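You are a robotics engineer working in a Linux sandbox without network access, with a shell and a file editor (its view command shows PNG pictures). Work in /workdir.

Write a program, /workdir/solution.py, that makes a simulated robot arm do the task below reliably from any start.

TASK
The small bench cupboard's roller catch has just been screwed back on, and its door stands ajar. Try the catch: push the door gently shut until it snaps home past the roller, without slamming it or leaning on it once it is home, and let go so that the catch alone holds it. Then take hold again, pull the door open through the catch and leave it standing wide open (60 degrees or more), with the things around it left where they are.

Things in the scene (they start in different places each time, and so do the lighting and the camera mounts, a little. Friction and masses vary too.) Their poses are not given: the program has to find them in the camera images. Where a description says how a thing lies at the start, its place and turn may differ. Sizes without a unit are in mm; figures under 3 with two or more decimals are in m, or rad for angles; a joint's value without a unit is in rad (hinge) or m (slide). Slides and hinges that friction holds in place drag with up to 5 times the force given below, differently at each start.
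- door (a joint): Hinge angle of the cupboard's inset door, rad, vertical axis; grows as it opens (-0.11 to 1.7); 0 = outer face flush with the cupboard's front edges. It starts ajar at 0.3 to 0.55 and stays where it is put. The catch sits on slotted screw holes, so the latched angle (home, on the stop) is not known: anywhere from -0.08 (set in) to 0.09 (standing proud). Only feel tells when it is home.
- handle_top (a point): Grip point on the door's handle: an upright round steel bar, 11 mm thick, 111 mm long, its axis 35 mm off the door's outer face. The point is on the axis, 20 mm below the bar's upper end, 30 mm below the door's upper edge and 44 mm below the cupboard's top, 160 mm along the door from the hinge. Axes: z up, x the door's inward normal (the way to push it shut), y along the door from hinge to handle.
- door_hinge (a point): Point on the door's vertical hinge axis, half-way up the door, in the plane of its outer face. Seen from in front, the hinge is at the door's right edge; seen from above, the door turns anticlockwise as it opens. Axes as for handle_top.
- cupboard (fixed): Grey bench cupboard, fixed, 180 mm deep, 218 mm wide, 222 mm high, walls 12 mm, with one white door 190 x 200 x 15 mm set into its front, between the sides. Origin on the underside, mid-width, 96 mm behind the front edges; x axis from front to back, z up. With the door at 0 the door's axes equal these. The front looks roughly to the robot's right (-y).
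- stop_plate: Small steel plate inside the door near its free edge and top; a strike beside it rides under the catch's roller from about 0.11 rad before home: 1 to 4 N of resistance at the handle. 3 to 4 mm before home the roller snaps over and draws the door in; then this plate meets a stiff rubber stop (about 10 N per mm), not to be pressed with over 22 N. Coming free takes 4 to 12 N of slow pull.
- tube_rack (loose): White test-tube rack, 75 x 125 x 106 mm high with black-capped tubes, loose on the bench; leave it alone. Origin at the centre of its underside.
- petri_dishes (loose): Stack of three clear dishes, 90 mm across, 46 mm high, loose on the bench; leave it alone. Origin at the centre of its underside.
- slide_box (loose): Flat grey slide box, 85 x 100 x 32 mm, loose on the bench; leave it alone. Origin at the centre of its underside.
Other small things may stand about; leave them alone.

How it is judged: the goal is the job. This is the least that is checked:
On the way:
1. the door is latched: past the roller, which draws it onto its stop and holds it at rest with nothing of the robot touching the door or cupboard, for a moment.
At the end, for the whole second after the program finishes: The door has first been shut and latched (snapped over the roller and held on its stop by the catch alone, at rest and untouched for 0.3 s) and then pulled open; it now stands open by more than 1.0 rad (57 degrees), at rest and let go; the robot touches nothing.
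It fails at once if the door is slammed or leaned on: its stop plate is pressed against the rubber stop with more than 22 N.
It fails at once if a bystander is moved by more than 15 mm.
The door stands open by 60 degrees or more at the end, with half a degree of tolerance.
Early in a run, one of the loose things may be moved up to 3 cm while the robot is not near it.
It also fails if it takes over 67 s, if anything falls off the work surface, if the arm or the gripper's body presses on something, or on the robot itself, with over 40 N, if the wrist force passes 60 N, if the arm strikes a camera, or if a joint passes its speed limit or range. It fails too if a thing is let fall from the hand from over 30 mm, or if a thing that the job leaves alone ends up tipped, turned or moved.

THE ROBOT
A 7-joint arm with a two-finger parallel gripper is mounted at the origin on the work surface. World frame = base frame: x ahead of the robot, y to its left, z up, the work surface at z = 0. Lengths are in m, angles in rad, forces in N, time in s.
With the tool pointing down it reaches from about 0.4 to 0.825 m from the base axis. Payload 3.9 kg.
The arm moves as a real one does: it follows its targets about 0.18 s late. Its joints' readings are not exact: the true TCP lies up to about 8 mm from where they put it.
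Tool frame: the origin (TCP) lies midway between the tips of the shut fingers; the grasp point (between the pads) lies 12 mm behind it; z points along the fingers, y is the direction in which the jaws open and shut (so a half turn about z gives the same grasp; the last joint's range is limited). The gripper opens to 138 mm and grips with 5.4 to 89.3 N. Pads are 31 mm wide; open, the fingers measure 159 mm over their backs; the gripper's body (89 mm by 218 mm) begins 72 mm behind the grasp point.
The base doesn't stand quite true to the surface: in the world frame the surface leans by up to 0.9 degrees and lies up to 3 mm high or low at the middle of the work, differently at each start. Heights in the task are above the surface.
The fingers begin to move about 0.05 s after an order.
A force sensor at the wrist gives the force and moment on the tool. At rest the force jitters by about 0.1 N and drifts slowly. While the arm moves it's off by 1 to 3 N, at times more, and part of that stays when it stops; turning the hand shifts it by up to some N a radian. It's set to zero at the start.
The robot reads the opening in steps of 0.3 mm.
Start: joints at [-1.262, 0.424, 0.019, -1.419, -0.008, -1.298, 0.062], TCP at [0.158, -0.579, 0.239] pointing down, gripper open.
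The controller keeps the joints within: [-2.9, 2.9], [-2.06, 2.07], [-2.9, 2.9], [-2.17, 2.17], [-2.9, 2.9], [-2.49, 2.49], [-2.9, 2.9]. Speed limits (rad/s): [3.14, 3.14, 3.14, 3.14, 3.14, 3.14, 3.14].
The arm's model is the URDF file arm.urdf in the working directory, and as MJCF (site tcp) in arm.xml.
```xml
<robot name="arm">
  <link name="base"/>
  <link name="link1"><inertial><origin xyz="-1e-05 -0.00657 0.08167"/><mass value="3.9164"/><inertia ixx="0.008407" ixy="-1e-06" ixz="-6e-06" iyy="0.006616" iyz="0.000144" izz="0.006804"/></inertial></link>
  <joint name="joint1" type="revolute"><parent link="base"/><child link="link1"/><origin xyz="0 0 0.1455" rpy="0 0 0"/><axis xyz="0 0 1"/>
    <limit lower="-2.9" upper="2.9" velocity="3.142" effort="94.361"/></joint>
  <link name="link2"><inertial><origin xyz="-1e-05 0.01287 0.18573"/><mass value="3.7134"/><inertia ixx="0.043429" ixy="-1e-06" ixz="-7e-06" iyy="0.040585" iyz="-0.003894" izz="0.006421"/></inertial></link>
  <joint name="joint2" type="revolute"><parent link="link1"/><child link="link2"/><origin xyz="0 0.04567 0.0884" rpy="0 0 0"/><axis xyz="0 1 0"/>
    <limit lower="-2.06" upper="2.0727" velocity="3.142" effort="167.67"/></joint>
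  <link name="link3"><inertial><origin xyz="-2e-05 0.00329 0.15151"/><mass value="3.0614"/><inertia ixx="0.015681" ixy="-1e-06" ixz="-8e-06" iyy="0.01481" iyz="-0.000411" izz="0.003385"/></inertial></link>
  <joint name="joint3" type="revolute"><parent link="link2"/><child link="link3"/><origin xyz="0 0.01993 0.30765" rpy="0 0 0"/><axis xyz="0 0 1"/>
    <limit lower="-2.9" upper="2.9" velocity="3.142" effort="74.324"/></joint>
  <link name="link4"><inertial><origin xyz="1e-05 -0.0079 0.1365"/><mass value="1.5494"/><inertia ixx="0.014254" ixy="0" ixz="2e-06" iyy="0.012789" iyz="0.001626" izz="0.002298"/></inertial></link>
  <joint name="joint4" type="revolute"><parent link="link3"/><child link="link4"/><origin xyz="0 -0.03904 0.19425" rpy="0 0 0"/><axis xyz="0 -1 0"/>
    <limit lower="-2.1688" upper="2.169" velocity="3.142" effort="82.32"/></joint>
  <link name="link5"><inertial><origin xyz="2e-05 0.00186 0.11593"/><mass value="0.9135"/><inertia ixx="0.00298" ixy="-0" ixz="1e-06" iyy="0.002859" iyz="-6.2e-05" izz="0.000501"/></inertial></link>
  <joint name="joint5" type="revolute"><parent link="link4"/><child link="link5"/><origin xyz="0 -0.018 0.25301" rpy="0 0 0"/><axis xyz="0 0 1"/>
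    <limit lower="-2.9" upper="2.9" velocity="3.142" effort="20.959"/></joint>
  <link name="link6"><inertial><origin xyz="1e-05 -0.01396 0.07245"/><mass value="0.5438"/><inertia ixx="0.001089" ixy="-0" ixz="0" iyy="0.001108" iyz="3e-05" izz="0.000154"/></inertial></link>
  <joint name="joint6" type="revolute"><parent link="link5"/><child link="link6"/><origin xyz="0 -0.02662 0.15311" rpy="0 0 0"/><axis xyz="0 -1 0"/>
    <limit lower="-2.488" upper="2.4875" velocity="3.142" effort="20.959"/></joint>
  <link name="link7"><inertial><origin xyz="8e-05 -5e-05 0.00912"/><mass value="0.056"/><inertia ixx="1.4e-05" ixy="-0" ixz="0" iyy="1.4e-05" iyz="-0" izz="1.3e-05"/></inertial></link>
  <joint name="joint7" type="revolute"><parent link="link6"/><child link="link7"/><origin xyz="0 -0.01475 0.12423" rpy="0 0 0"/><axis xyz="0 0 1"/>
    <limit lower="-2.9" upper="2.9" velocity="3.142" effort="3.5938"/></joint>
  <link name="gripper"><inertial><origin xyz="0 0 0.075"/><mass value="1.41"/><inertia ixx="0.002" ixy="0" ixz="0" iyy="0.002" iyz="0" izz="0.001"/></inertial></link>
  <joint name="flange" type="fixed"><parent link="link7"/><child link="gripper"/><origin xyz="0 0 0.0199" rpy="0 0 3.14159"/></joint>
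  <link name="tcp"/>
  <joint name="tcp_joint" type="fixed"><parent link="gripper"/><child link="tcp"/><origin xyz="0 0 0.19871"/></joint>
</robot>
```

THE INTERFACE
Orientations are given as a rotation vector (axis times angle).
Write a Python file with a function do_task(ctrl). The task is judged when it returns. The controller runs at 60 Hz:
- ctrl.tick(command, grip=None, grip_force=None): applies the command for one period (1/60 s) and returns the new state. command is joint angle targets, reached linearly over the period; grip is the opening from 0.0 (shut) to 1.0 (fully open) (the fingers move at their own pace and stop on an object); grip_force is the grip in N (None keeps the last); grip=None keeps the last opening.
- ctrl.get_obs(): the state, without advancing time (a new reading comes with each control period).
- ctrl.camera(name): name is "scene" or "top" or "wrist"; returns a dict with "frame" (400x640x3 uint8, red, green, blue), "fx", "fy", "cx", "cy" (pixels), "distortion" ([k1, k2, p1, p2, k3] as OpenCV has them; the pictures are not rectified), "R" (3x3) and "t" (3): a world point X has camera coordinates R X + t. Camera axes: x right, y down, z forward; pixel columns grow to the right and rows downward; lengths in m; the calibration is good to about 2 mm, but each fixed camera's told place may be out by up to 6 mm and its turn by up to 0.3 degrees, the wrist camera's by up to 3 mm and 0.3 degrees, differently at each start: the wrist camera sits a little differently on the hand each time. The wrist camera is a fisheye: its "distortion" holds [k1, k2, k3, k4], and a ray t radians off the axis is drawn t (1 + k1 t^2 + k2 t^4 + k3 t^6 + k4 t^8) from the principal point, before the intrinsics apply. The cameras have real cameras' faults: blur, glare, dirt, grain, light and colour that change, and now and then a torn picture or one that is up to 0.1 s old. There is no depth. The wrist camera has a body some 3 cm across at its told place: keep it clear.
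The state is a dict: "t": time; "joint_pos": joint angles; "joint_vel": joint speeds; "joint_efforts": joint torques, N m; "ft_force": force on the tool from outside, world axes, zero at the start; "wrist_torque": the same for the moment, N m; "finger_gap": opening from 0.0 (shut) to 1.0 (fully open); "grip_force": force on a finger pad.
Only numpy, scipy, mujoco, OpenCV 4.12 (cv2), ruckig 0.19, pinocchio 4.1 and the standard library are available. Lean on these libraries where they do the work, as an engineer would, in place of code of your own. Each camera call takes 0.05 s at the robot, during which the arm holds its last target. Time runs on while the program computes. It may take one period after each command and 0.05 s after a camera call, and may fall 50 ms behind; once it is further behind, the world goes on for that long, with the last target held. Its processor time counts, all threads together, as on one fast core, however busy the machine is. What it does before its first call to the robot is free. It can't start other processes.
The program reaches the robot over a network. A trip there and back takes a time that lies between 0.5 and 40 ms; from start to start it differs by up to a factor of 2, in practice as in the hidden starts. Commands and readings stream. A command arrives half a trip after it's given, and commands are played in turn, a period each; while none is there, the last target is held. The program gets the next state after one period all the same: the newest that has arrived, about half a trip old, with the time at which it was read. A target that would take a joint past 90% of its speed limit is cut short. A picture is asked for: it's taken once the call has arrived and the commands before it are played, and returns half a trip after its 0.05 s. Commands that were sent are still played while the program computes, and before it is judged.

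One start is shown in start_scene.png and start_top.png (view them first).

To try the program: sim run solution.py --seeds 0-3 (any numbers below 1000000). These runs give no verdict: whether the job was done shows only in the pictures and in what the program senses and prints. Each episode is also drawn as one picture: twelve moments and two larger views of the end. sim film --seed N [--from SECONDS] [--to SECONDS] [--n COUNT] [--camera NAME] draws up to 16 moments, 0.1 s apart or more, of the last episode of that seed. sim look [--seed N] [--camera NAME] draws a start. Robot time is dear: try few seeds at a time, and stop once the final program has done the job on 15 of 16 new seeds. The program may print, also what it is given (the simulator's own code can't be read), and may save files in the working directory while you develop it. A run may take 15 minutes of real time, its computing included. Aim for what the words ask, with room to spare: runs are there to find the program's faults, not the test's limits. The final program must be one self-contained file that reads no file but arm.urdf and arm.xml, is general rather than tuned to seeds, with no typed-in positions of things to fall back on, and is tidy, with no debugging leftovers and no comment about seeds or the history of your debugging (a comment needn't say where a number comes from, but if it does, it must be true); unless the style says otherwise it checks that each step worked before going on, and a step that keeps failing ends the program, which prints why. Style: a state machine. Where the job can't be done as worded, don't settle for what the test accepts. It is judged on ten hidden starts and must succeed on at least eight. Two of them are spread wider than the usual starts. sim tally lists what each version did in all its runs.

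View /workdir/start_scene.png

View /workdir/start_top.png

```bash
cd /workdir; ls -la; cat arm.xml; sim --help; nproc
```

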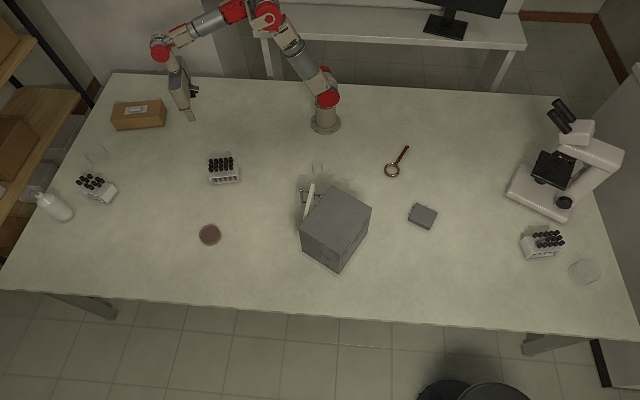

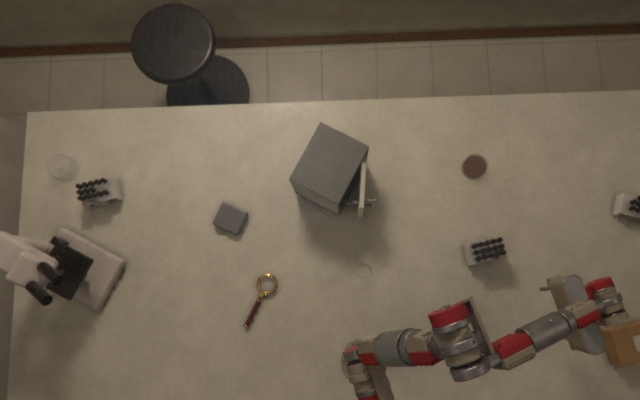

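```text
total 620
drwxr-xr-x  3 agent agent   4096 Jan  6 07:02 .
drwxr-xr-x 23 root  root    4096 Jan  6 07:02 ..
-rw-r--r--  1 agent agent   3475 Jan  1  1970 arm.urdf
-rw-r--r--  1 agent agent   2416 Jan  1  1970 arm.xml
drwxr-xr-x  2 agent agent   4096 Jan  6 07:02 pics
-rw-r--r--  1 agent agent 316480 Jan  1  1970 start_scene.png
-rw-r--r--  1 agent agent 291840 Jan  1  1970 start_top.png
<mujoco model="arm">
  <compiler angle="radian" eulerseq="XYZ"/>
  <worldbody>
    <body name="link1" pos="0 0 0.1455" euler="0 0 0">
      <joint name="joint1" axis="0 0 1" range="-2.9 2.9" armature="0.532"/>
      <inertial pos="-1e-05 -0.00657 0.08167" mass="3.9164" fullinertia="0.008407 0.006616 0.006804 -1e-06 -6e-06 0.000144"/>
      <body name="link2" pos="0 0.04567 0.0884" euler="0 0 0">
        <joint name="joint2" axis="0 1 0" range="-2.06 2.0727" armature="0.952"/>
        <inertial pos="-1e-05 0.01287 0.18573" mass="3.7134" fullinertia="0.043429 0.040585 0.006421 -1e-06 -7e-06 -0.003894"/>
        <body name="link3" pos="0 0.01993 0.30765" euler="0 0 0">
          <joint name="joint3" axis="0 0 1" range="-2.9 2.9" armature="0.232"/>
          <inertial pos="-2e-05 0.00329 0.15151" mass="3.0614" fullinertia="0.015681 0.01481 0.003385 -1e-06 -8e-06 -0.000411"/>
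          <body name="link4" pos="0 -0.03904 0.19425" euler="0 0 0">
            <joint name="joint4" axis="0 -1 0" range="-2.1688 2.169" armature="0.246"/>
            <inertial pos="1e-05 -0.0079 0.1365" mass="1.5494" fullinertia="0.014254 0.012789 0.002298 0 2e-06 0.001626"/>
            <body name="link5" pos="0 -0.018 0.25301" euler="0 0 0">
              <joint name="joint5" axis="0 0 1" range="-2.9 2.9" armature="0.0391"/>
              <inertial pos="2e-05 0.00186 0.11593" mass="0.9135" fullinertia="0.00298 0.002859 0.000501 -0 1e-06 -6.2e-05"/>
              <body name="link6" pos="0 -0.02662 0.15311" euler="0 0 0">
                <joint name="joint6" axis="0 -1 0" range="-2.488 2.4875" armature="0.0385"/>
                <inertial pos="1e-05 -0.01396 0.07245" mass="0.5438" fullinertia="0.001089 0.001108 0.000154 -0 0 3e-05"/>
                <body name="link7" pos="0 -0.01475 0.12423" euler="0 0 0">
                  <joint name="joint7" axis="0 0 1" range="-2.9 2.9" armature="0.00528"/>
                  <inertial pos="8e-05 -5e-05 0.00912" mass="0.056" fullinertia="1.4e-05 1.4e-05 1.3e-05 -0 0 -0"/>
                  <body name="gripper" pos="0 0 0.0199" euler="0 0 3.14159">
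                    <inertial pos="0 0 0.075" mass="1.41" diaginertia="0.002 0.002 0.001"/>
                    <site name="tcp" pos="0 0 0.19871"/>
                  </body>
                </body>
              </body>
            </body>
          </body>
        </body>
      </body>
    </body>
  </worldbody>
</mujoco>usage: sim [-h] {run,look,film,tally} ...

positional arguments:
  {run,look,film,tally}

options:
  -h, --help            show this help message and exit
4
```

```bash
cd /workdir; sim run --help; sim look --help; sim film --help; sim tally; ls pics; python -V
```

```bash
cd /workdir; for s in 0 1 2 3 4 5; do sim look --seed $s --camera top; done; sim look --seed 0 --camera wrist; ls pics
```

```text
usage: sim run [-h] [--seeds SEEDS] [--film] program

positional arguments:
  program

options:
  -h, --help     show this help message and exit
  --seeds SEEDS
  --film
usage: sim look [-h] [--seed SEED] [--camera CAMERA]

options:
  -h, --help       show this help message and exit
  --seed SEED
  --camera CAMERA
usage: sim film [-h] [--seed SEED] [--from START] [--to STOP] [--n N]
                [--camera CAMERA]

options:
  -h, --help       show this help message and exit
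  --seed SEED
  --from START
  --to STOP
  --n N
  --camera CAMERA
no runs yet
Python 3.13.15
```

```text
picture: /workdir/pics/look_1.png
picture: /workdir/pics/look_2.png
picture: /workdir/pics/look_3.png
picture: /workdir/pics/look_4.png
picture: /workdir/pics/look_5.png
picture: /workdir/pics/look_6.png
picture: /workdir/pics/look_7.png
look_1.png
look_2.png
look_3.png
look_4.png
look_5.png
look_6.png
look_7.png
```

```bash
cd /workdir; python -c "
import cv2,numpy as np
im=[cv2.imread(f'pics/look_{i}.png') for i in range(1,7)]
print(im[0].shape)
cv2.imwrite('m.png',np.vstack([np.hstack(im[i:i+2]) for i in (0,2,4)]))"
```

View /workdir/m.png

View /workdir/pics/look_7.png

```text
(400, 640, 3)
```

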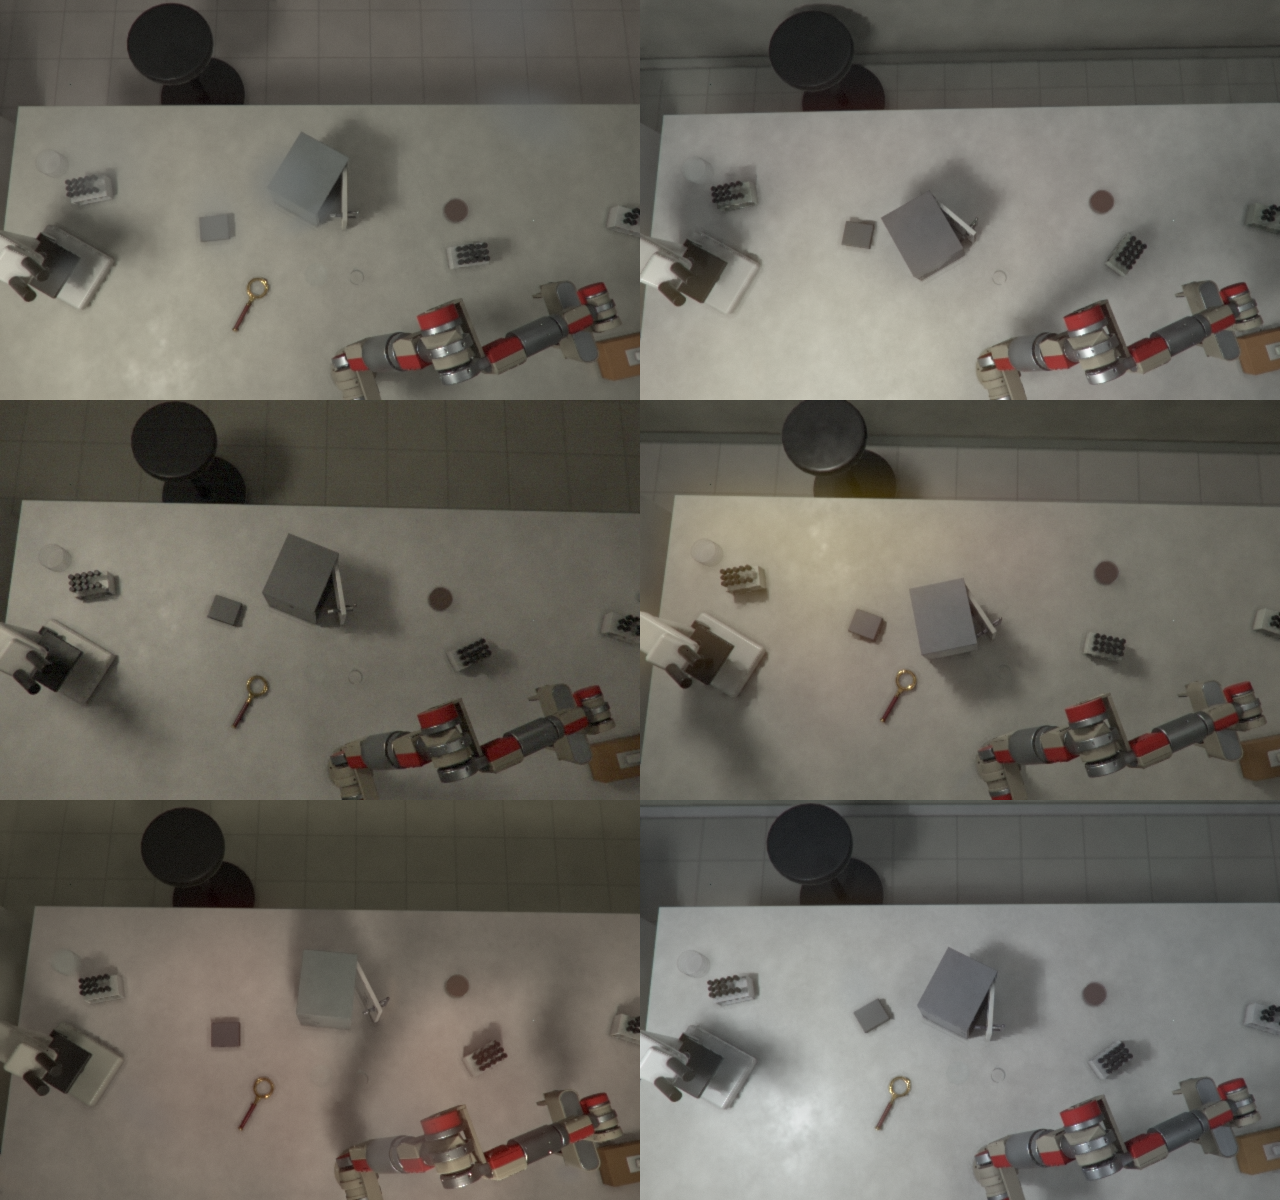

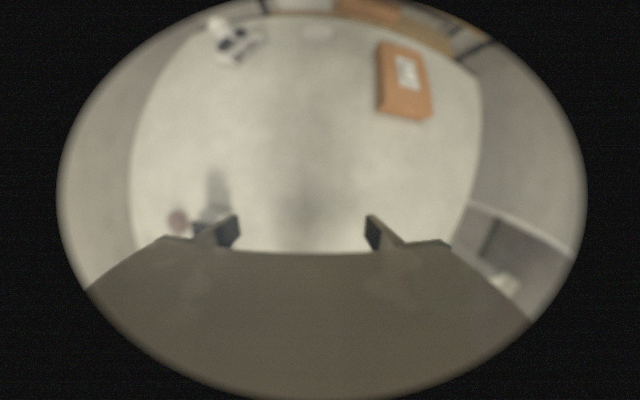

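```bash
cd /workdir; mkdir -p data; cat > dump.py <<'E'
import pickle,time,os,numpy as np
def do_task(ctrl):
    o=ctrl.get_obs()
    d={'obs':o}
    for n in ('top','scene'):
        d[n]=[ctrl.camera(n) for _ in range(3)]
    d['wrist']=[ctrl.camera('wrist')]
    k=len(os.listdir('data'))
    fn='data/d%d.pkl'%time.time_ns()
    pickle.dump(d,open(fn,'wb'))
    print(fn,ctrl.get_obs()['t'])
E
time sim run dump.py --seeds 0-7; ls data; sim tally
```

```text
seed 0: ran (1.75 s)
  peaks (forces smoothed over 0.04 s; joint_speed as a share of its limit): {'wrist_N': 2.65, 'joint_speed': 0.01}
  printed:
    data/d1799219021333317655.pkl 0.4417
seed 1: ran (1.74 s)
  peaks (forces smoothed over 0.04 s; joint_speed as a share of its limit): {'wrist_N': 0.61, 'joint_speed': 0.01}
  printed:
    data/d1799219021825520022.pkl 0.4333
seed 2: ran (1.71 s)
  peaks (forces smoothed over 0.04 s; joint_speed as a share of its limit): {'wrist_N': 2.72, 'joint_speed': 0.02}
  printed:
    data/d1799219020760738534.pkl 0.4083
seed 3: ran (1.75 s)
  peaks (forces smoothed over 0.04 s; joint_speed as a share of its limit): {'wrist_N': 3.32, 'joint_speed': 0.02}
  printed:
    data/d1799219020625936707.pkl 0.4417
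seed 4: ran (1.77 s)
  peaks (forces smoothed over 0.04 s; joint_speed as a share of its limit): {'wrist_N': 0.41, 'joint_speed': 0.0}
  printed:
    data/d1799219033606651138.pkl 0.4583
seed 5: ran (1.74 s)
  peaks (forces smoothed over 0.04 s; joint_speed as a share of its limit): {'wrist_N': 2.7, 'joint_speed': 0.01}
  printed:
    data/d1799219033261942208.pkl 0.4333
seed 6: ran (1.72 s)
  peaks (forces smoothed over 0.04 s; joint_speed as a share of its limit): {'wrist_N': 2.71, 'joint_speed': 0.01}
  printed:
    data/d1799219036012171639.pkl 0.425
seed 7: ran (1.74 s)
  peaks (forces smoothed over 0.04 s; joint_speed as a share of its limit): {'wrist_N': 2.62, 'joint_speed': 0.02}
  printed:
    data/d1799219037480185133.pkl 0.4333
8 run
d1799219020625936707.pkl
d1799219020760738534.pkl
d1799219021333317655.pkl
d1799219021825520022.pkl
d1799219033261942208.pkl
d1799219033606651138.pkl
d1799219036012171639.pkl
d1799219037480185133.pkl
version 1, dump.py: 8 runs, on seeds 0-7; peak wrist force 3 N, highest fall 0 mm, largest shift of a thing to be left alone 0 mm
The program as it stands hasn't run.

real	0m29.113s
user	0m0.059s
sys	0m0.010s
```

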